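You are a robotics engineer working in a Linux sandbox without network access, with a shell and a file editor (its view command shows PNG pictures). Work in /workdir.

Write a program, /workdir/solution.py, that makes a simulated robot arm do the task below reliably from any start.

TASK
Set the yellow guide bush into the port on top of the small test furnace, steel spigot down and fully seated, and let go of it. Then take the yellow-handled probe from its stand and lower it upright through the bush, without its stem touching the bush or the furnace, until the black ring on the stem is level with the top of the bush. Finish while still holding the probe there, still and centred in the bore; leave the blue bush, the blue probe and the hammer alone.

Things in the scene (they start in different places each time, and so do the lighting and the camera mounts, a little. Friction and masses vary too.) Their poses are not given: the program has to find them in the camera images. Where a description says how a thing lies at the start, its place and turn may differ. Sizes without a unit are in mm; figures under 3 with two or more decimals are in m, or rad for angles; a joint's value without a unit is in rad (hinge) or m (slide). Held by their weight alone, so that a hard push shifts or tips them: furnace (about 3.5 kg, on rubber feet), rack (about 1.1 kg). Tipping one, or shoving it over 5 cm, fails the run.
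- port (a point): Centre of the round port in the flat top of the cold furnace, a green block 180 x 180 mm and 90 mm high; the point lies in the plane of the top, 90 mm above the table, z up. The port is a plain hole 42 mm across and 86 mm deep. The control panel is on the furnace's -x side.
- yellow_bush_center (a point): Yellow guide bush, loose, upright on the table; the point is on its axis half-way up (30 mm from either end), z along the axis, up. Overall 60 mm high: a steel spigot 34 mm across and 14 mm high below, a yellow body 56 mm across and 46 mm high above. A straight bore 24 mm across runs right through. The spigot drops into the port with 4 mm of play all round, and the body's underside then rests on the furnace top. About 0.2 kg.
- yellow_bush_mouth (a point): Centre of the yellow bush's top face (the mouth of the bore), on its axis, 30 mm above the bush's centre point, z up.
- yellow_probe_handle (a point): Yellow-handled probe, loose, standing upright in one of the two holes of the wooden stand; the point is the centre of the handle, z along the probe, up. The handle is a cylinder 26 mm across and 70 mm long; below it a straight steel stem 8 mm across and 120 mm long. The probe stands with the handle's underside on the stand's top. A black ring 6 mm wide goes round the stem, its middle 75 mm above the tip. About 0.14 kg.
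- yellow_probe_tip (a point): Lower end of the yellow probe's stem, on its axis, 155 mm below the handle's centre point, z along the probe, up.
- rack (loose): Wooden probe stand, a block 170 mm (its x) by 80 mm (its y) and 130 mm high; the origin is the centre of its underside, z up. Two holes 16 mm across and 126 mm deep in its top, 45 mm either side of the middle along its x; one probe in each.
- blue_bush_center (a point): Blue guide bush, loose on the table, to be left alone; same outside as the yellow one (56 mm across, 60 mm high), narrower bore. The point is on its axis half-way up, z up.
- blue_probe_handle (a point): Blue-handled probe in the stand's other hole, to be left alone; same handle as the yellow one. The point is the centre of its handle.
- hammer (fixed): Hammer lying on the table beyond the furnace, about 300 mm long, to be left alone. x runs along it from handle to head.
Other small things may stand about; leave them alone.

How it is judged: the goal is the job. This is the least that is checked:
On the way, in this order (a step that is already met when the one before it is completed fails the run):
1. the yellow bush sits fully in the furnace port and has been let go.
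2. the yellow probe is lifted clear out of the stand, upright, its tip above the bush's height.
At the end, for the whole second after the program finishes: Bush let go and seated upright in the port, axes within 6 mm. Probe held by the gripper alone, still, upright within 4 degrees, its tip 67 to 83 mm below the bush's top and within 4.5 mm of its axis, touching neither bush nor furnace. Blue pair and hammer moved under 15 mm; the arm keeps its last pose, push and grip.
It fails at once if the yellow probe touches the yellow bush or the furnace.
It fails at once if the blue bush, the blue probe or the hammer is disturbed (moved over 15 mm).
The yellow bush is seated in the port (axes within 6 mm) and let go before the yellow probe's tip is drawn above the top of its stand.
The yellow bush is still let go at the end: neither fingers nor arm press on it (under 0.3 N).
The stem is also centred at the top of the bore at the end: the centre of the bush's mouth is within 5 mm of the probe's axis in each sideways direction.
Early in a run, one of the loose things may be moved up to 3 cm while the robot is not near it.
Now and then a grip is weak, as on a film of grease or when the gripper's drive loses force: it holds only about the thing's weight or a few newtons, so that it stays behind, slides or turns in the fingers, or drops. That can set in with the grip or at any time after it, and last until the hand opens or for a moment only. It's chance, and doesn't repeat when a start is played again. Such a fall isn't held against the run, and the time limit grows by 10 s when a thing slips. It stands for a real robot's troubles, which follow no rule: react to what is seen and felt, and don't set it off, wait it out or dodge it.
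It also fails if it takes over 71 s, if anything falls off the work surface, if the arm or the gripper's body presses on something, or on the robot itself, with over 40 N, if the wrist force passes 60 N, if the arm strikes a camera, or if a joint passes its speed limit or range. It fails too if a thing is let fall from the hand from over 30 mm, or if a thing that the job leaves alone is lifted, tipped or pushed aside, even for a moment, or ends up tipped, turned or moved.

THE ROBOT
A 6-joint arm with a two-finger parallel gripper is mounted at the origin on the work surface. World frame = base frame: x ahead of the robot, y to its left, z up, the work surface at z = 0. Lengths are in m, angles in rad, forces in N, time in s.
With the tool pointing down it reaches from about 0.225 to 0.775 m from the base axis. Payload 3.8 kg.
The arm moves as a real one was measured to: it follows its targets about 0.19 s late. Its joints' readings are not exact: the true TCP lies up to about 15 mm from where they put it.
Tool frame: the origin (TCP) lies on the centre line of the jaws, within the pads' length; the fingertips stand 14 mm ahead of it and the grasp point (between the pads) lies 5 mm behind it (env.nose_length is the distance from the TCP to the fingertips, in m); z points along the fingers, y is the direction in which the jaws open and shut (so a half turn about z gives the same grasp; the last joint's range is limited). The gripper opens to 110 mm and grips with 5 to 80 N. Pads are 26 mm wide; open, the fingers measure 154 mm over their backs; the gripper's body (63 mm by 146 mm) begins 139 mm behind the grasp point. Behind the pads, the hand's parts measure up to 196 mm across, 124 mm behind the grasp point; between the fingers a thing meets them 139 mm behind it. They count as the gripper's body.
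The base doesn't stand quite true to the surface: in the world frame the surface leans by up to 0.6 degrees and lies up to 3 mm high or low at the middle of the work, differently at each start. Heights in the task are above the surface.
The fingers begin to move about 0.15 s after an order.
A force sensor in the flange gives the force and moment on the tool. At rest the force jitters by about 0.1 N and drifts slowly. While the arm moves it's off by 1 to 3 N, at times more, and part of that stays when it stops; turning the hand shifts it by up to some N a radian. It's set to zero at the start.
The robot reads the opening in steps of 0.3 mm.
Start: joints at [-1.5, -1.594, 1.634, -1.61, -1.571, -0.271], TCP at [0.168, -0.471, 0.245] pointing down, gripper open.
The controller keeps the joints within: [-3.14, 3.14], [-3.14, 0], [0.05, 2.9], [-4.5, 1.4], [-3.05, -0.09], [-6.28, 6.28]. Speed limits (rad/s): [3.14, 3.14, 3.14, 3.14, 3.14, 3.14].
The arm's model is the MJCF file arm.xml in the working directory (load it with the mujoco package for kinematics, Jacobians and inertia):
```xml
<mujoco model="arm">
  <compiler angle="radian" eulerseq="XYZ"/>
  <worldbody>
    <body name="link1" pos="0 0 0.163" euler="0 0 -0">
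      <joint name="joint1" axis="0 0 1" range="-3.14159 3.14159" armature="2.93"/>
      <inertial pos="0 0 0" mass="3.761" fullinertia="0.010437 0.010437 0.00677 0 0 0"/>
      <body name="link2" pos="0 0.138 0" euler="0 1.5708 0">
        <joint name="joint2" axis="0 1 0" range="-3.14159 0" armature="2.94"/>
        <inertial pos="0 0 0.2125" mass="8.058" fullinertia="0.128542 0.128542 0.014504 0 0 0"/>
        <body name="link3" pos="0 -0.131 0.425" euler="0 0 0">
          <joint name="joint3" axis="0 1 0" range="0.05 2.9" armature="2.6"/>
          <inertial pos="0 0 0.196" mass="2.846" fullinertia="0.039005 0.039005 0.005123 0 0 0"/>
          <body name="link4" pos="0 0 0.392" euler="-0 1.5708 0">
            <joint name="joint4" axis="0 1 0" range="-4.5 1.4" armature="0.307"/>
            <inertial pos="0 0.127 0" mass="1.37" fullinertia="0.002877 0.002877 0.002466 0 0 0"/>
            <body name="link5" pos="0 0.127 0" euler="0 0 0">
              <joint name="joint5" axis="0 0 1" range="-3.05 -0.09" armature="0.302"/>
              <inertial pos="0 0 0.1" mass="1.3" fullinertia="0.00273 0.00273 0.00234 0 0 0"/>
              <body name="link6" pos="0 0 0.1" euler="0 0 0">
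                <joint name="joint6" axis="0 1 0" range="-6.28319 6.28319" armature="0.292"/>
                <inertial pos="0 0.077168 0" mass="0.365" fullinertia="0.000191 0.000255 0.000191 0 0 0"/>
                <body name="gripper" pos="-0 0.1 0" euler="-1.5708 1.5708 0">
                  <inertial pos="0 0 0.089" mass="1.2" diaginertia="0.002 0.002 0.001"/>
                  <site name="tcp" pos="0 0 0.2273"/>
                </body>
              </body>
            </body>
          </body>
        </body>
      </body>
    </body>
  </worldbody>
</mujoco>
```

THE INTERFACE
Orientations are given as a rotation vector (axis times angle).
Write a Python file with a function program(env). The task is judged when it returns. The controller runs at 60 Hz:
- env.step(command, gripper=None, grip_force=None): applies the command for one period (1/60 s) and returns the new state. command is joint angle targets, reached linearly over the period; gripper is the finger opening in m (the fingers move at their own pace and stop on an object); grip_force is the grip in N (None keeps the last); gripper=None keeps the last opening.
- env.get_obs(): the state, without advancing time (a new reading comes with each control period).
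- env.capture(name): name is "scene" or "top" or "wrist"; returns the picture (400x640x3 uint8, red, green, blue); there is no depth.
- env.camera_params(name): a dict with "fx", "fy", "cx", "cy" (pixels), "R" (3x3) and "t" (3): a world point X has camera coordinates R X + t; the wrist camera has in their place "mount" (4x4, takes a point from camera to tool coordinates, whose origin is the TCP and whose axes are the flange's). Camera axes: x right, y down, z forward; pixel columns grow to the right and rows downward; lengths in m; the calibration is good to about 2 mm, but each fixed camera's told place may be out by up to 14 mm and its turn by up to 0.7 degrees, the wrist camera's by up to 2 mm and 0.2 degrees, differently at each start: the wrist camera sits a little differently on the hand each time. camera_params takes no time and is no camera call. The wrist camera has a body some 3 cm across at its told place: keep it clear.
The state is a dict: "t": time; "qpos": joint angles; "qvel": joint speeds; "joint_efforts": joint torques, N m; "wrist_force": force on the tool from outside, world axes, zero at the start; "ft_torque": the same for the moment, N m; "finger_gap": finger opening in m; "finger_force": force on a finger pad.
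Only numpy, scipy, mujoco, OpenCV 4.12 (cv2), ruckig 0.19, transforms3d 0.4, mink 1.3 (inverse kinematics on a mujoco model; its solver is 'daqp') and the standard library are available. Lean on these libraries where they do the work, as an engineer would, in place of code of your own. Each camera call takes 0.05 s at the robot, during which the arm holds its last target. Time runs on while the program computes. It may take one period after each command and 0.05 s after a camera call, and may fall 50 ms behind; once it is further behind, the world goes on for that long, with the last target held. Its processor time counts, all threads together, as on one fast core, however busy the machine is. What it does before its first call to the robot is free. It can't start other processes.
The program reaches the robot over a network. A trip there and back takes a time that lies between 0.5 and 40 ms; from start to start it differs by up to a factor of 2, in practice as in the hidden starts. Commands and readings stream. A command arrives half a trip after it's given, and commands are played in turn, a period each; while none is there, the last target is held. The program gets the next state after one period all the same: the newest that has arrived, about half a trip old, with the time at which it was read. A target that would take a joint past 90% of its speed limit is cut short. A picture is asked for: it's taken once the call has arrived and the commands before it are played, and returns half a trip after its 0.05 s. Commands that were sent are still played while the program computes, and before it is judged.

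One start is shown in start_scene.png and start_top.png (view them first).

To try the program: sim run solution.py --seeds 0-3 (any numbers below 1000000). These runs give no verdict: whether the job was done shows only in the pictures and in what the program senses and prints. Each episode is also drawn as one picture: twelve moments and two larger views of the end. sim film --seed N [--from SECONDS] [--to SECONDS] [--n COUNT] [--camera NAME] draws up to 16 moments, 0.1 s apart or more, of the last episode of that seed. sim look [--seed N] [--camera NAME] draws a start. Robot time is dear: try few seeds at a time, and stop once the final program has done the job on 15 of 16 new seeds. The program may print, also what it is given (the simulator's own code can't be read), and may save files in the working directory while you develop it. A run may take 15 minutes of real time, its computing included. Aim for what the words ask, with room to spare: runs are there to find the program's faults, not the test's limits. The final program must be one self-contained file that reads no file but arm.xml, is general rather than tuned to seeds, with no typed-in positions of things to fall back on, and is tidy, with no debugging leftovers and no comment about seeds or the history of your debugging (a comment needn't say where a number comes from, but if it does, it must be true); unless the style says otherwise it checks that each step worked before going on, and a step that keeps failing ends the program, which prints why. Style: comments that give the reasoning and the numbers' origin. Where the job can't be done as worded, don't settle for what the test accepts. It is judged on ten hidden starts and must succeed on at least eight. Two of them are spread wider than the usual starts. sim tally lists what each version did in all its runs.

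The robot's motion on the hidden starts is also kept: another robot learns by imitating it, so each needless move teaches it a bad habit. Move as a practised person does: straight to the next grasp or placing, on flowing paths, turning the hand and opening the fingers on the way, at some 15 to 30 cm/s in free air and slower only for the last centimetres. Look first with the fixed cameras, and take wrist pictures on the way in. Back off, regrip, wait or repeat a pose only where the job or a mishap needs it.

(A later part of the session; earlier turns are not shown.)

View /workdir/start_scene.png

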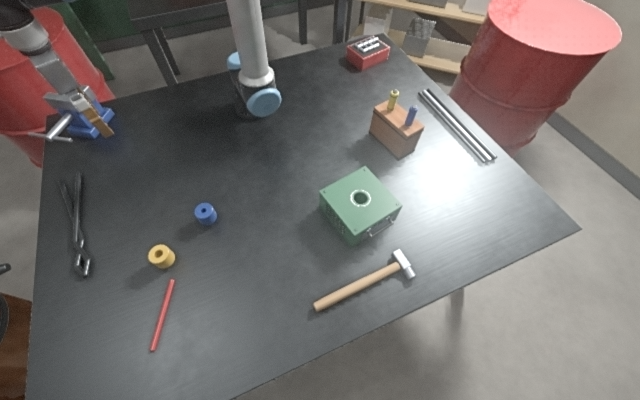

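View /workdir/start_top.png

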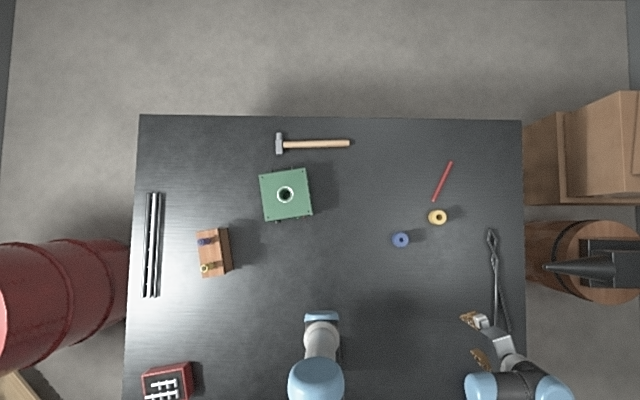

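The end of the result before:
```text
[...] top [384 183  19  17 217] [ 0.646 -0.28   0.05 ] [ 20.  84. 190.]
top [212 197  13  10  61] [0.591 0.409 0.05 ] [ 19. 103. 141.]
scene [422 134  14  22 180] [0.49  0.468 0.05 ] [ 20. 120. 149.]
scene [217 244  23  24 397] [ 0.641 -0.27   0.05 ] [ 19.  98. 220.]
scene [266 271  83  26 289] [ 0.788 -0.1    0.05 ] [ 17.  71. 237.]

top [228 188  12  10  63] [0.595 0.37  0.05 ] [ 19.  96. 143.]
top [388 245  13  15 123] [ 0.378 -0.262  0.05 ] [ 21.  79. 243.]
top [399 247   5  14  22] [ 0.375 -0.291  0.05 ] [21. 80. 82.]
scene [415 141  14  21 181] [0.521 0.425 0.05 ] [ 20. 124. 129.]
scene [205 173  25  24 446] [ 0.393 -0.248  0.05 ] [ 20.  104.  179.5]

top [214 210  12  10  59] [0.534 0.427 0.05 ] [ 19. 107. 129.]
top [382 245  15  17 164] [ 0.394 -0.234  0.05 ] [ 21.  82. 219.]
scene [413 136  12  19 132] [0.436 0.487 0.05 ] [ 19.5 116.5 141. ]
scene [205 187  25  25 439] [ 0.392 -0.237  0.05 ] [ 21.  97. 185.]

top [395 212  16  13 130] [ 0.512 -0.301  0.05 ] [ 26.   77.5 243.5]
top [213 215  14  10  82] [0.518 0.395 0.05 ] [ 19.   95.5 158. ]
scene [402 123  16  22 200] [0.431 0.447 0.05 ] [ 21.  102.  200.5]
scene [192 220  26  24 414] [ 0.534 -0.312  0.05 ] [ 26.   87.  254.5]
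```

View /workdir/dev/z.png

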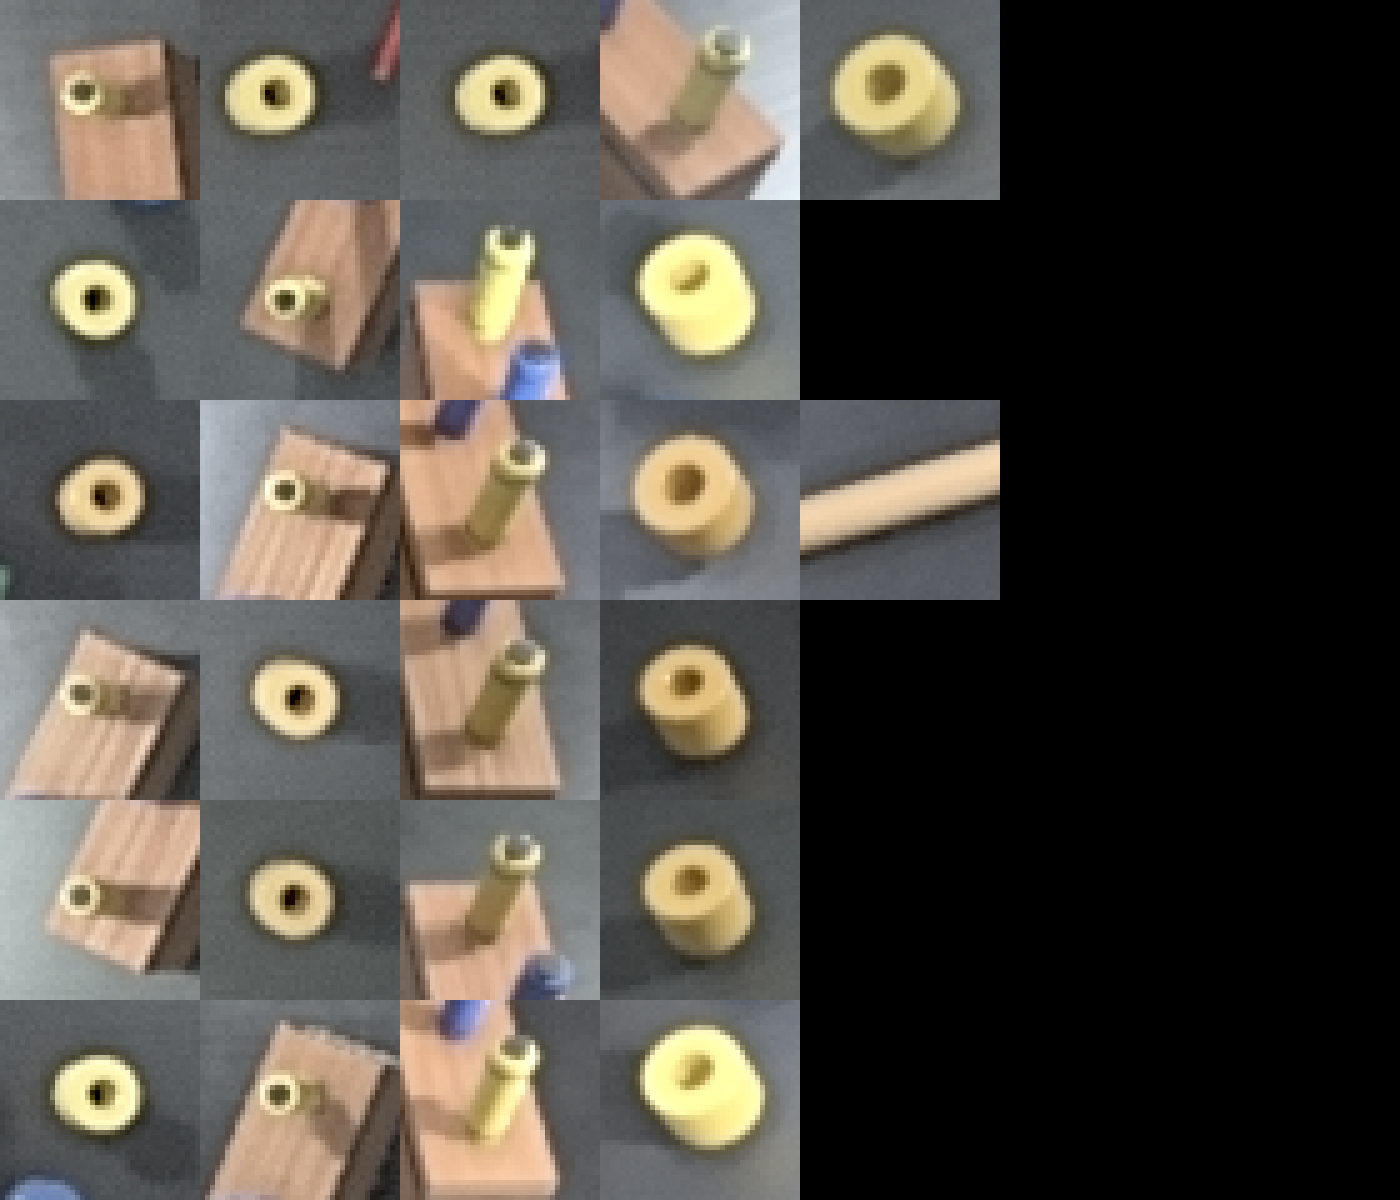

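```bash
cd /workdir; python -c "
import cv2,numpy as np
im=[cv2.imread(f'pics/look_{i}.png') for i in range(1,17)];print(im[0].shape)
im=[i[100:330,130:530] for i in im]
cv2.imwrite('dev/z.png',np.vstack([np.hstack(im[i:i+4]) for i in range(0,16,4)]))
import mujoco
m=mujoco.MjModel.from_xml_path('arm.xml');d=mujoco.MjData(m);d.qpos[:]=[-1.5,-1.594,1.634,-1.61,-1.571,-0.271];mujoco.mj_forward(m,d);print(d.site_xpos,d.site_xmat.reshape(3,3))"
```

View /workdir/dev/z.png

```text
(400, 640, 3)
[[ 0.16766312 -0.47088352  0.24482812]] [[-3.35176557e-01  9.42155300e-01 -2.56551856e-04]
 [ 9.42154970e-01  3.35176655e-01  7.88483790e-04]
 [ 8.28864375e-04  2.25696757e-05 -9.99999656e-01]]
```

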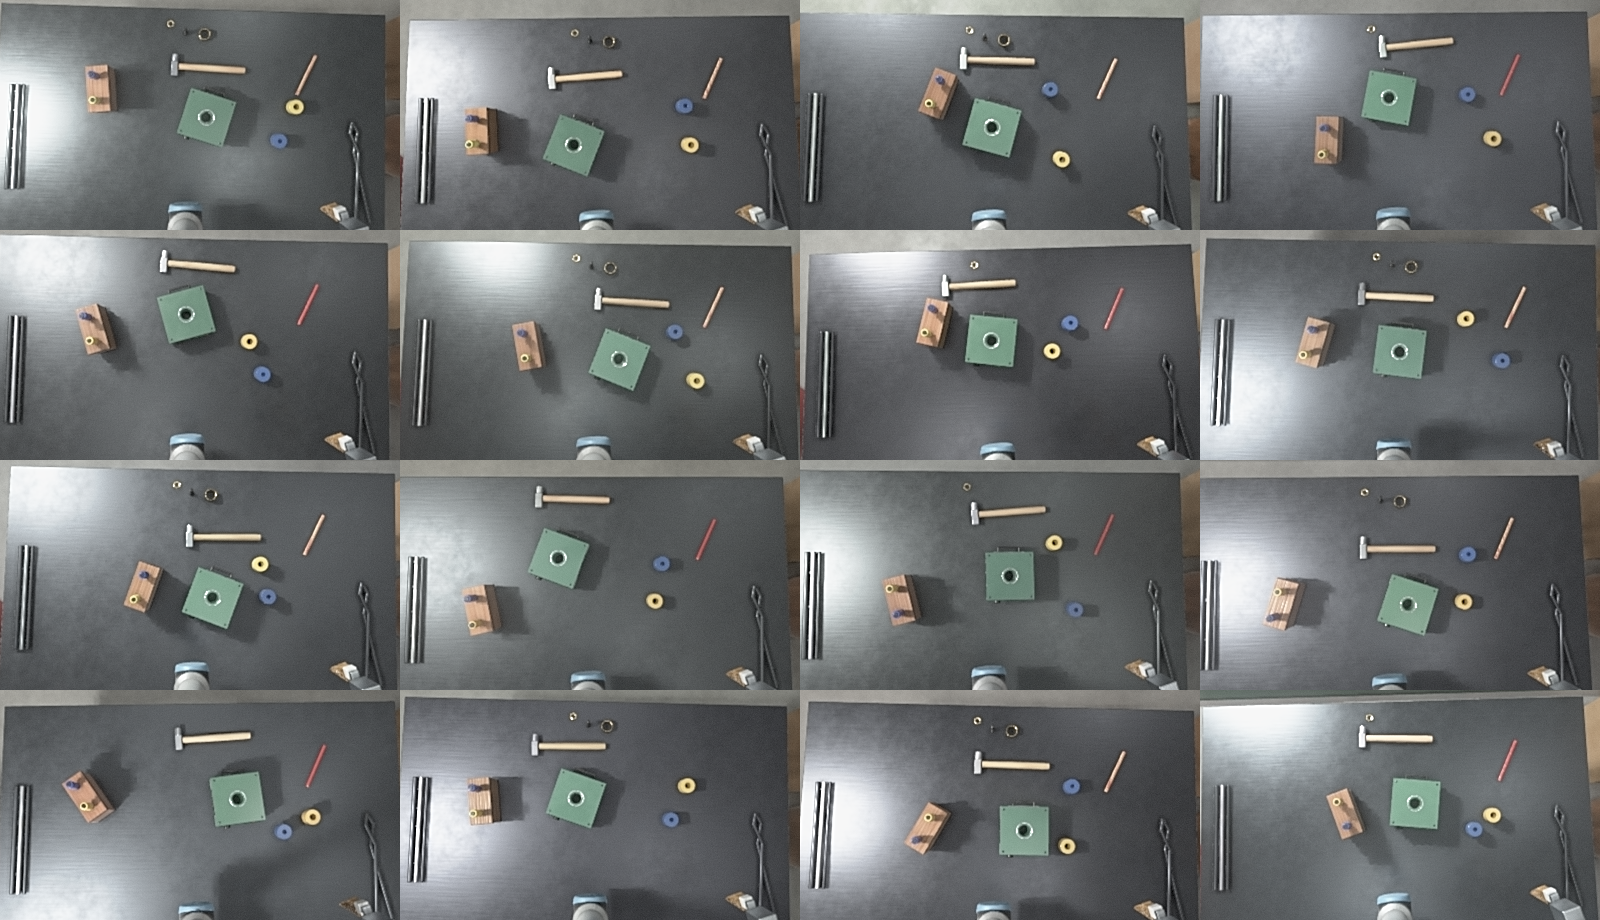

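```bash
cd /workdir; cat > dev/base.py <<'E'
import cv2, mink, mujoco, numpy as np, ruckig
from scipy.optimize import least_squares
DT=1/60
UP=np.array([0,0,1.])
def down(yaw):
    c,s=np.cos(yaw),np.sin(yaw)
    return np.array([[-c,-s,0],[-s,c,0],[0,0,-1.]])
class View:
    def __init__(self,rgb,P,tool=None):
        self.rgb=rgb; self.f=np.array([P['fx'],P['fy']]); self.c=np.array([P['cx'],P['cy']]); self.tool=tool
        if tool is None: self.R=np.array(P['R']); self.eye=-self.R.T@P['t']
        else:
            T=tool@P['mount']; self.R=T[:3,:3].T; self.eye=T[:3,3]
        self.hsv=cv2.cvtColor(rgb,cv2.COLOR_RGB2HSV)
    def project(self,X):
        Y=(np.asarray(X)-self.eye)@self.R.T
        return Y[...,:2]/Y[...,2:]*self.f+self.c
    def ray(self,uv):
        uv=(np.asarray(uv,float)-self.c)/self.f
        return np.concatenate([uv,np.ones_like(uv[...,:1])],-1)@self.R
    def on_plane(self,uv,z):
        r=self.ray(uv); return self.eye+r*(z-self.eye[2])/r[...,2:]
COL=dict(yellow=((16,55,60),(38,255,255)),blue=((105,70,45),(135,255,255)),green=((55,45,50),(88,255,255)))
def blobs(v,col,z,lo,hi):
    m=cv2.inRange(v.hsv,*COL[col]); m=cv2.morphologyEx(m,cv2.MORPH_CLOSE,np.ones((3,3),np.uint8))
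    out=[]
    for c in cv2.findContours(m,cv2.RETR_EXTERNAL,cv2.CHAIN_APPROX_NONE)[0]:
        if cv2.contourArea(c)<12: continue
        X=v.on_plane(c[:,0],z)
        (x,y),wh,a=cv2.minAreaRect(X[:,:2].astype(np.float32))
        if x>0.15 and 0.2<np.hypot(x,y)<0.85 and min(wh)>lo and max(wh)<hi: out.append((np.array([x,y,z]),wh,a))
    return out
def find(views,col,z,lo,hi):
    A,B=[blobs(v,col,z,lo,hi) for v in views]
    pr=[(np.linalg.norm(a[0]-b[0]),i,j) for i,a in enumerate(A) for j,b in enumerate(B)]
    d,i,j=min(pr); print(col,z,len(A),len(B),round(d,3),A[i][0].round(3),B[j][0].round(3),np.round(A[i][1],3),np.round(B[j][1],3))
    return (A[i][0]+B[j][0])/2
def survey(views):
    return dict(bush=find(views,'yellow',.037,.042,.11),bbush=find(views,'blue',.037,.042,.11),probe=find(views,'yellow',.165,.015,.11),bprobe=find(views,'blue',.165,.015,.11),fur=find(views,'green',.09,.15,.3))
class Arm:
    def __init__(self,env):
        self.model=mujoco.MjModel.from_xml_path('arm.xml'); self.data=mujoco.MjData(self.model)
        self.cfg=mink.Configuration(self.model); self.task=mink.FrameTask('tcp','site',1.,1.)
        self.env=env; self.obs=env.get_obs(); self.cfg.update(self.obs['qpos'])
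        T=self.fk(self.obs['qpos']); self.goal=np.r_[T[:3,3],np.arctan2(-T[1,0],-T[0,0])]; self.strokes=[]; self.clock=0
    def fk(self,q):
        self.data.qpos[:]=q; mujoco.mj_kinematics(self.model,self.data)
        T=np.eye(4); T[:3,:3]=self.data.site_xmat[0].reshape(3,3); T[:3,3]=self.data.site_xpos[0]; return T
    def go(self,goal,speed=.28):
        d=np.array(goal)-self.goal; L=max(np.linalg.norm(d[:3]),abs(d[3])*.2,1e-6)
        i=ruckig.InputParameter(1); i.current_position=[0];i.target_position=[L]; i.max_velocity=[speed];i.max_acceleration=[.8];i.max_jerk=[4.]
        tr=ruckig.Trajectory(1); ruckig.Ruckig(1).calculate(i,tr)
        self.strokes.append((self.clock,tr,d,L)); self.goal=self.goal+d
    def tick(self,**k):
        self.clock+=DT; self.strokes=[s for s in self.strokes if self.clock-s[0]<s[1].duration]
        p=self.goal-sum(d*(1-tr.at_time(self.clock-t0)[0][0]/L) for t0,tr,d,L in self.strokes)
        self.task.set_target(mink.SE3.from_rotation_and_translation(mink.SO3.from_matrix(down(p[3])),p[:3]))
        for _ in range(2): self.cfg.integrate_inplace(mink.solve_ik(self.cfg,[self.task],DT,'daqp',damping=1e-6),DT)
        self.obs=self.env.step(self.cfg.q.copy(),**k)
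E
cat > dev/rec.py <<'E'
import pickle, numpy as np
class Rec:
    def __init__(s,env): s.env=env; s.log=[]; s.pics=[]; s.nose_length=env.nose_length
    def step(s,q,gripper=None,grip_force=None):
        o=s.env.step(q,gripper=gripper,grip_force=grip_force); s.log.append((np.array(q),gripper,o)); return o
    def get_obs(s): return s.env.get_obs()
    def camera_params(s,n): return s.env.camera_params(n)
    def capture(s,n):
        a=s.env.get_obs(); im=s.env.capture(n); b=s.env.get_obs(); s.pics.append(dict(n=n,im=im,P=s.env.camera_params(n),a=a,b=b,k=len(s.log))); return im
    def save(s):
        name='/workdir/dev/r_%d.pkl'%int(abs(s.env.camera_params('top')['t'][0])*1e7)
        pickle.dump(dict(log=s.log,pics=s.pics),open(name,'wb')); print('SAVED',name)
E
cat > dev/fly_.py <<'E'
def program(env):
    env=Rec(env); arm=Arm(env)
    V=[View(env.capture(n),env.camera_params(n)) for n in('top','scene')]
    S=survey(V)
    def run(every=25):
        k=0
        while arm.strokes:
            arm.tick(gripper=.085); k+=1
            if k%every==0: env.capture('wrist')
        for _ in range(30): arm.tick()
        env.capture('wrist')
    y=lambda p:np.arctan2(p[1],p[0])
    b=S['bush']; arm.go([*b[:2],.2,y(b)]); run(); arm.go([*b[:2],.12,y(b)],.1); run(20)
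    arm.go([*b[:2],.2,y(b)]); run(99)
    b=S['fur']; arm.go([*b[:2],.18,y(b)]); run(15); arm.go([*b[:2],.3,y(b)]); run(99)
    b=S['probe']; arm.go([*b[:2],.3,y(b)]); run(); arm.go([*b[:2],.25,y(b)],.1); run(20)
    env.save()
E
cat > dev/run.sh <<'E'
#!/bin/bash
# usage: run.sh file seeds ; renames the recordings by seed
cd /workdir; sim run $1 --seeds $2 | tee dev/last.txt | grep -v SAVED
awk '/^seed/{s=$2; sub(":","",s)} /SAVED/{system("mv "$2" /workdir/dev/run"s".pkl")}' dev/last.txt
E
chmod +x dev/run.sh
python - <<'E'
import sys,pickle; sys.path.insert(0,'dev')
from base import *
for i in range(6):
    d=pickle.load(open(f'dev/s{i}.pkl','rb')); survey([View(*d[n]) for n in('top','scene')]); print()
E
cat dev/base.py dev/rec.py dev/fly_.py > dev/fly.py
```

```text
yellow 0.037 2 1 0.02 [ 0.595 -0.331  0.037] [ 0.576 -0.336  0.037] [0.068 0.076] [0.086 0.063]
blue 0.037 1 1 0.026 [ 0.436 -0.332  0.037] [ 0.411 -0.336  0.037] [0.057 0.045] [0.099 0.065]
yellow 0.165 3 2 0.025 [0.621 0.323 0.165] [0.596 0.321 0.165] [0.049 0.032] [0.028 0.073]
blue 0.165 1 2 0.057 [ 0.444 -0.299  0.165] [ 0.5   -0.308  0.165] [0.051 0.04 ] [0.084 0.054]
green 0.09 1 1 0.009 [0.645 0.083 0.09 ] [0.637 0.079 0.09 ] [0.193 0.193] [0.192 0.224]

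yellow 0.037 2 1 0.025 [ 0.454 -0.22   0.037] [ 0.472 -0.237  0.037] [0.069 0.067] [0.097 0.063]
blue 0.037 1 1 0.023 [ 0.555 -0.268  0.037] [ 0.575 -0.281  0.037] [0.058 0.065] [0.089 0.058]
yellow 0.165 3 2 0.034 [0.464 0.338 0.165] [0.482 0.31  0.165] [0.053 0.035] [0.039 0.102]
blue 0.165 1 2 0.099 [ 0.549 -0.239  0.165] [ 0.645 -0.263  0.165] [0.052 0.058] [0.074 0.048]
green 0.09 1 1 0.043 [0.595 0.108 0.09 ] [0.624 0.078 0.09 ] [0.191 0.178] [0.198 0.216]

yellow 0.037 2 1 0.02 [ 0.651 -0.281  0.037] [ 0.632 -0.273  0.037] [0.073 0.069] [0.079 0.062]
blue 0.037 1 1 0.013 [ 0.424 -0.299  0.037] [ 0.418 -0.287  0.037] [0.076 0.047] [0.105 0.063]
yellow 0.165 3 2 0.021 [0.585 0.374 0.165] [0.564 0.379 0.165] [0.036 0.05 ] [0.032 0.095]
blue 0.165 1 2 0.08 [ 0.432 -0.266  0.165] [ 0.512 -0.264  0.165] [0.068 0.043] [0.087 0.053]
green 0.09 1 1 0.004 [ 0.529 -0.088  0.09 ] [ 0.532 -0.085  0.09 ] [0.192 0.192] [0.188 0.226]

yellow 0.037 3 1 0.016 [ 0.374 -0.265  0.037] [ 0.382 -0.251  0.037] [0.066 0.071] [0.102 0.068]
blue 0.037 1 1 0.012 [ 0.648 -0.344  0.037] [ 0.649 -0.332  0.037] [0.06  0.076] [0.078 0.059]
yellow 0.165 3 3 0.008 [0.583 0.336 0.165] [0.589 0.342 0.165] [0.046 0.04 ] [0.032 0.091]
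blue 0.165 1 2 0.071 [ 0.633 -0.308  0.165] [ 0.704 -0.304  0.165] [0.054 0.068] [0.065 0.049]
green 0.09 1 1 0.019 [0.577 0.001 0.09 ] [0.593 0.011 0.09 ] [0.191 0.193] [0.215 0.19 ]

yellow 0.037 2 1 0.011 [ 0.39  -0.231  0.037] [ 0.383 -0.239  0.037] [0.066 0.066] [0.107 0.068]
blue 0.037 1 1 0.006 [ 0.602 -0.294  0.037] [ 0.602 -0.3    0.037] [0.066 0.052] [0.085 0.06 ]
yellow 0.165 3 2 0.012 [0.527 0.389 0.165] [0.517 0.395 0.165] [0.042 0.035] [0.031 0.085]
blue 0.165 1 1 0.075 [ 0.591 -0.264  0.165] [ 0.665 -0.273  0.165] [0.06  0.046] [0.071 0.05 ]
green 0.09 1 1 0.01 [ 0.599 -0.004  0.09 ] [ 0.608 -0.007  0.09 ] [0.189 0.191] [0.19  0.222]

yellow 0.037 2 1 0.011 [ 0.518 -0.303  0.037] [ 0.522 -0.312  0.037] [0.078 0.062] [0.094 0.065]
blue 0.037 1 1 0.01 [ 0.422 -0.258  0.037] [ 0.426 -0.268  0.037] [0.074 0.062] [0.095 0.062]
yellow 0.165 3 2 0.007 [0.519 0.362 0.165] [0.513 0.358 0.165] [0.052 0.035] [0.037 0.102]
blue 0.165 1 2 0.09 [ 0.43  -0.23   0.165] [ 0.517 -0.252  0.165] [0.066 0.055] [0.079 0.051]
green 0.09 1 1 0.026 [ 0.508 -0.053  0.09 ] [ 0.533 -0.062  0.09 ] [0.193 0.193] [0.176 0.223]
```

```bash
cd /workdir; dev/run.sh dev/fly.py 3-5 | grep -v -E "yellow|blue|green"; cat > dev/sheet.py <<'E'
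import pickle,cv2,numpy as np,sys
d=pickle.load(open(f'/workdir/dev/run{sys.argv[1]}.pkl','rb'))
P=d['pics']; idx=eval(sys.argv[2]) if len(sys.argv)>2 else np.linspace(2,len(P)-1,12).astype(int)
im=[cv2.putText(P[i]['im'][...,::-1].copy(),f"{i} t={P[i]['b']['t']:.2f}",(5,20),0,.6,(0,0,255),2) for i in idx]
while len(im)%3: im.append(im[0]*0)
cv2.imwrite('/workdir/dev/z.png',np.vstack([np.hstack(im[i:i+3]) for i in range(0,len(im),3)])); print(len(P))
E
python dev/sheet.py 5; python -c "import matplotlib" ; python - <<'E'
import pickle,numpy as np
d=pickle.load(open('dev/run5.pkl','rb'))
for p in d['pics'][:8]: print(p['a']['t'],p['b']['t'],d['log'][p['k']][2]['t'])
for i,(q,g,o) in enumerate(d['log'][:130]): print(i,o['t'],round(q[0],4),round(o['qpos'][0],4),round(o['qvel'][0],3),o['finger_gap'],o['wrist_force'].round(1))
E
```

View /workdir/dev/z.png

```text
seed 3: ran (15.5 s, 0.05 s of it while the program computed)
  peaks (forces smoothed over 0.04 s; joint_speed as a share of its limit): {'wrist_N': 1.65, 'joint_speed': 0.19}
  printed:
seed 4: ran (15.72 s)
  peaks (forces smoothed over 0.04 s; joint_speed as a share of its limit): {'wrist_N': 1.55, 'joint_speed': 0.19}
  printed:
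seed 5: ran (15.69 s)
  peaks (forces smoothed over 0.04 s; joint_speed as a share of its limit): {'wrist_N': 1.62, 'joint_speed': 0.18}
  printed:
seed 3 drawn, picture: /workdir/pics/film_9_3.png
seed 4 drawn, picture: /workdir/pics/film_9_4.png
seed 5 drawn, picture: /workdir/pics/film_9_5.png
3 run
27
0.0 0.0583 0.125
0.0583 0.1083 0.125
0.525 0.5833 0.6
1.0 1.0583 1.075
1.475 1.5417 1.5583
1.9583 2.0167 2.0333
2.8 2.8583 2.875
3.1917 3.2583 3.275
0 0.125 -1.5003 -1.5003 0.0 0.11052300000000001 [-0.1 -0.1  0.1]
1 0.1417 -1.5003 -1.5003 -0.0 0.11052300000000001 [ 0.1 -0.  -0.2]
2 0.1583 -1.5001 -1.5003 0.001 0.11052300000000001 [-0.1  0.1 -0.1]
3 0.175 -1.4999 -1.5003 0.0 0.11052300000000001 [ 0.  -0.1 -0. ]
4 0.1917 -1.4996 -1.5003 0.0 0.11052300000000001 [0.3 0.  0.1]
5 0.2083 -1.499 -1.5003 -0.001 0.11052300000000001 [-0.2 -0.1  0.2]
6 0.225 -1.4983 -1.5003 0.001 0.11052300000000001 [-0.1 -0.1  0. ]
7 0.2417 -1.4973 -1.5002 0.0 0.11052300000000001 [-0.  -0.1  0.1]
8 0.2583 -1.496 -1.5001 0.004 0.11052300000000001 [-0.1 -0.3 -0.2]
9 0.275 -1.4943 -1.5 0.008 0.10996900000000001 [-0.3 -0.4  0.1]
10 0.2917 -1.4924 -1.4999 0.011 0.107476 [-0.2 -0.2 -0. ]
11 0.3083 -1.49 -1.4997 0.017 0.10359800000000001 [-0.5 -0.4  0. ]
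12 0.325 -1.4872 -1.4993 0.023 0.098889 [-0.5 -0.5  0.1]
13 0.3417 -1.484 -1.4989 0.032 0.094734 [-0.2 -0.3  0.1]
14 0.3583 -1.4803 -1.4983 0.041 0.091964 [-0.3 -0.   0.4]
15 0.375 -1.4762 -1.4975 0.053 0.08974800000000001 [-0.1 -0.1  0.4]
16 0.3917 -1.4717 -1.4965 0.066 0.088363 [-0.4 -0.2  0.5]
17 0.4083 -1.4667 -1.4953 0.08 0.087532 [ 0.4 -0.   0.3]
18 0.425 -1.4612 -1.4938 0.098 0.086701 [-0.5  0.2  0.4]
19 0.4417 -1.4553 -1.492 0.113 0.086147 [-0.7 -0.1  1.1]
20 0.4583 -1.449 -1.49 0.132 0.08587 [-0.6 -0.4  0.6]
21 0.475 -1.4422 -1.4876 0.153 0.085593 [-0.8 -0.4 -0.3]
22 0.4917 -1.435 -1.4849 0.173 0.085316 [-0.9  0.3  0. ]
23 0.5083 -1.4274 -1.4818 0.195 0.085316 [-0.7  0.  -0.2]
24 0.525 -1.4195 -1.4784 0.218 0.085316 [-1.2 -0.3 -0.3]
25 0.6 -1.4112 -1.4586 0.287 0.085039 [ 0.  -0.2 -0.6]
26 0.6167 -1.4027 -1.4539 0.272 0.085039 [ 0.3 -0.8 -0.2]
27 0.6333 -1.3939 -1.4495 0.255 0.085039 [ 0.9 -0.1 -0.3]
28 0.65 -1.385 -1.4453 0.247 0.085039 [ 0.2 -0.6  0.7]
29 0.6667 -1.3758 -1.4411 0.257 0.085039 [-0.7 -1.  -0.1]
30 0.6833 -1.3665 -1.4367 0.273 0.085039 [-0.2 -0.9 -0.3]
31 0.7 -1.3572 -1.432 0.293 0.085039 [-0.9 -1.1  0.6]
32 0.7167 -1.3478 -1.4269 0.319 0.085039 [-1.4 -1.7 -0.3]
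33 0.7333 -1.3383 -1.4213 0.346 0.085039 [-2.2 -1.4  0.3]
34 0.75 -1.3289 -1.4154 0.37 0.085039 [-1.3 -0.7  0.2]
35 0.7667 -1.3194 -1.409 0.393 0.085039 [-1.4 -1.  -0.4]
36 0.7833 -1.3099 -1.4023 0.414 0.085039 [-1.2 -1.  -0.3]
37 0.8 -1.3005 -1.3952 0.436 0.085039 [-0.9  0.1 -0.5]
38 0.8167 -1.291 -1.3877 0.453 0.085039 [-0.7 -0.9  0.2]
39 0.8333 -1.2815 -1.38 0.468 0.085039 [-1.   0.  -0.1]
40 0.85 -1.272 -1.3721 0.484 0.085039 [-0.2 -1.4 -0.5]
41 0.8667 -1.2625 -1.3639 0.497 0.085039 [-0.4 -0.3 -1.2]
42 0.8833 -1.253 -1.3555 0.507 0.085039 [-0.3 -0.2 -0.8]
43 0.9 -1.2435 -1.347 0.518 0.085039 [-0.3 -1.2 -0.6]
44 0.9167 -1.2341 -1.3383 0.526 0.085039 [-1.  -0.4 -0.5]
45 0.9333 -1.2246 -1.3295 0.532 0.085039 [-1.4 -0.4  0.5]
46 0.95 -1.2151 -1.3206 0.538 0.085039 [-0.6 -0.3  0.9]
47 0.9667 -1.2057 -1.3116 0.542 0.085039 [-1.8 -0.4  1.2]
48 0.9833 -1.1962 -1.3025 0.545 0.085039 [-2.2  0.3  0.8]
49 1.0 -1.1868 -1.2934 0.551 0.085039 [-1.6 -0.4  1.7]
50 1.075 -1.1774 -1.2523 0.518 0.085039 [-0.1 -0.6  0.6]
51 1.0917 -1.168 -1.244 0.477 0.085039 [-0.4 -0.4  0.9]
52 1.1083 -1.1586 -1.2363 0.436 0.085039 [-0.4 -0.7  1.1]
53 1.125 -1.1493 -1.2293 0.41 0.085039 [-0.6 -0.3  1.2]
54 1.1417 -1.1399 -1.2226 0.399 0.085039 [-1.2 -0.   1.1]
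55 1.1583 -1.1306 -1.2159 0.4 0.085039 [-1.4 -1.1  0.7]
56 1.175 -1.1213 -1.2091 0.409 0.085039 [-1.2 -0.7  0.6]
57 1.1917 -1.1121 -1.2022 0.421 0.085039 [-2.5 -0.4  0.8]
58 1.2083 -1.1028 -1.1951 0.431 0.085039 [-1.8 -0.9  0.5]
59 1.225 -1.0936 -1.1877 0.448 0.085039 [-3.  -1.4  0.7]
60 1.2417 -1.0844 -1.1802 0.458 0.085039 [-2.8 -1.1  0.1]
61 1.2583 -1.0753 -1.1724 0.476 0.085039 [-2.2 -0.9  0.3]
62 1.275 -1.0662 -1.1644 0.482 0.085039 [-1.7 -0.9  0. ]
63 1.2917 -1.0571 -1.1562 0.495 0.085039 [-1.2 -0.6  0.3]
64 1.3083 -1.048 -1.148 0.498 0.085039 [-2.1 -0.2 -0.3]
65 1.325 -1.039 -1.1395 0.508 0.085039 [-1.8 -0.1 -0. ]
66 1.3417 -1.03 -1.131 0.514 0.085039 [-2.1 -0.8 -0.4]
67 1.3583 -1.0211 -1.1224 0.519 0.085039 [-1.1 -1.6 -0.9]
68 1.375 -1.0122 -1.1137 0.524 0.085039 [-0.5 -1.9  0.1]
69 1.3917 -1.0033 -1.1049 0.526 0.085039 [-0.9 -2.6  0.2]
70 1.4083 -0.9945 -1.0962 0.53 0.085039 [-0.1 -2.9 -0.1]
71 1.425 -0.9857 -1.0873 0.531 0.085039 [-1.  -2.3  0. ]
72 1.4417 -0.977 -1.0785 0.531 0.085039 [-0.9 -1.3  0.5]
73 1.4583 -0.9683 -1.0696 0.533 0.085039 [-0.5 -2.   0.2]
74 1.475 -0.9596 -1.0607 0.532 0.085039 [-0.4 -1.5  0.1]
75 1.5583 -0.951 -1.0174 0.473 0.085039 [ 1.2 -0.6 -1.3]
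76 1.575 -0.9425 -1.0098 0.43 0.085039 [ 0.9 -0.8 -0.2]
77 1.5917 -0.934 -1.003 0.388 0.085039 [0.8 0.3 0.4]
78 1.6083 -0.9255 -0.9967 0.363 0.085039 [ 0.2 -0.8 -0.6]
79 1.625 -0.9171 -0.9907 0.355 0.085039 [-0.7 -0.8 -0.3]
80 1.6417 -0.9087 -0.9848 0.353 0.085039 [-1.6 -0.6 -0.2]
81 1.6583 -0.9004 -0.9788 0.365 0.085039 [-1.8 -1.  -0.3]
82 1.675 -0.8921 -0.9727 0.375 0.085039 [-1.8 -0.8  0. ]
83 1.6917 -0.8839 -0.9663 0.386 0.085039 [-2.1 -2.   0.1]
84 1.7083 -0.8758 -0.9598 0.398 0.085039 [-2.9 -2.  -0.2]
85 1.725 -0.8677 -0.953 0.413 0.085039 [-2.2 -2.1  0.5]
86 1.7417 -0.8597 -0.9461 0.423 0.085039 [-2.6 -1.7  1.2]
87 1.7583 -0.8519 -0.939 0.431 0.085039 [-3.  -2.8  0.5]
88 1.775 -0.8443 -0.9317 0.44 0.085039 [-2.7 -2.   0.5]
89 1.7917 -0.8369 -0.9243 0.448 0.085039 [-3.  -3.4  0.2]
90 1.8083 -0.8297 -0.9168 0.451 0.085039 [-2.  -1.9 -0.3]
91 1.825 -0.8228 -0.9093 0.454 0.085039 [-1.4 -2.2 -0.6]
92 1.8417 -0.8162 -0.9017 0.458 0.085039 [-1.4 -1.7 -0.1]
93 1.8583 -0.8099 -0.894 0.457 0.085039 [-1.3 -2.1  0.4]
94 1.875 -0.8039 -0.8864 0.457 0.085039 [-2.  -1.3 -0.6]
95 1.8917 -0.7983 -0.8789 0.452 0.085039 [-1.9 -1.5  0.5]
96 1.9083 -0.7931 -0.8714 0.444 0.085039 [-1.  -1.7  0.4]
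97 1.925 -0.7883 -0.864 0.438 0.085039 [-1.4 -1.5  0.1]
98 1.9417 -0.7839 -0.8568 0.432 0.085039 [-1.7 -1.5 -0. ]
99 1.9583 -0.7798 -0.8497 0.42 0.085039 [-1.8 -2.1  0.6]
100 2.0333 -0.7761 -0.8207 0.339 0.085039 [ 0.6 -1.2  0.3]
101 2.05 -0.7728 -0.8153 0.307 0.085039 [ 1.1 -1.5  0.2]
102 2.0667 -0.7698 -0.8104 0.277 0.085039 [ 0.9 -1.2  0.4]
103 2.0833 -0.7672 -0.806 0.251 0.085039 [-0.4 -0.7  0.4]
104 2.1 -0.765 -0.8019 0.234 0.085039 [-1.5 -2.1  0.5]
105 2.1167 -0.7631 -0.7981 0.222 0.085039 [-1.4 -2.1 -0.3]
106 2.1333 -0.7615 -0.7945 0.211 0.085039 [-1.6 -1.7 -0.1]
107 2.15 -0.7602 -0.7911 0.201 0.085039 [-1.7 -1.9  0.3]
108 2.1667 -0.7592 -0.7878 0.191 0.085039 [-1.3 -1.5  0.3]
109 2.1833 -0.7584 -0.7847 0.183 0.085039 [-1.3 -2.   0.5]
110 2.2 -0.7578 -0.7817 0.172 0.085039 [-2.  -1.  -0.6]
111 2.2167 -0.7574 -0.779 0.16 0.085039 [-1.2 -1.1  0.1]
112 2.2333 -0.7571 -0.7764 0.147 0.085039 [-2.1 -1.7 -0. ]
113 2.25 -0.757 -0.774 0.137 0.085039 [-2.5 -1.9  0.2]
114 2.2667 -0.7569 -0.7719 0.125 0.085039 [-1.3 -1.7  0.1]
115 2.2833 -0.7568 -0.7699 0.112 0.085039 [-1.1 -1.8  0.2]
116 2.3 -0.7568 -0.7681 0.1 0.085039 [-1.2 -2.3  1. ]
117 2.3167 -0.7568 -0.7665 0.09 0.085039 [-1.1 -1.9  0.1]
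118 2.3333 -0.7568 -0.7652 0.077 0.085039 [-1.2 -2.1 -0.1]
119 2.35 -0.7568 -0.7639 0.068 0.085039 [-2.  -1.8  0.2]
120 2.3667 -0.7568 -0.7629 0.056 0.085039 [-1.9 -2.2  0.1]
121 2.3833 -0.7568 -0.762 0.05 0.085039 [-1.7 -2.6  0.4]
122 2.4 -0.7568 -0.7612 0.043 0.085039 [-1.9 -2.9  0.5]
123 2.4167 -0.7568 -0.7605 0.038 0.085039 [-2.1 -2.6  0.4]
124 2.4333 -0.7568 -0.76 0.032 0.085039 [-2.  -2.4  0.2]
125 2.45 -0.7568 -0.7595 0.027 0.085039 [-2.  -2.1  0.3]
126 2.4667 -0.7568 -0.7591 0.022 0.085039 [-2.2 -1.9  0.4]
127 2.4833 -0.7568 -0.7587 0.018 0.085039 [-1.6 -2.2  0.2]
128 2.5 -0.7568 -0.7584 0.017 0.085039 [-1.7 -1.9  0.8]
129 2.5167 -0.7568 -0.7582 0.014 0.085039 [-2.  -2.1  0.8]
Traceback (most recent call last):
  File "<string>", line 1, in <module>
    import matplotlib
ModuleNotFoundError: No module named 'matplotlib'
```

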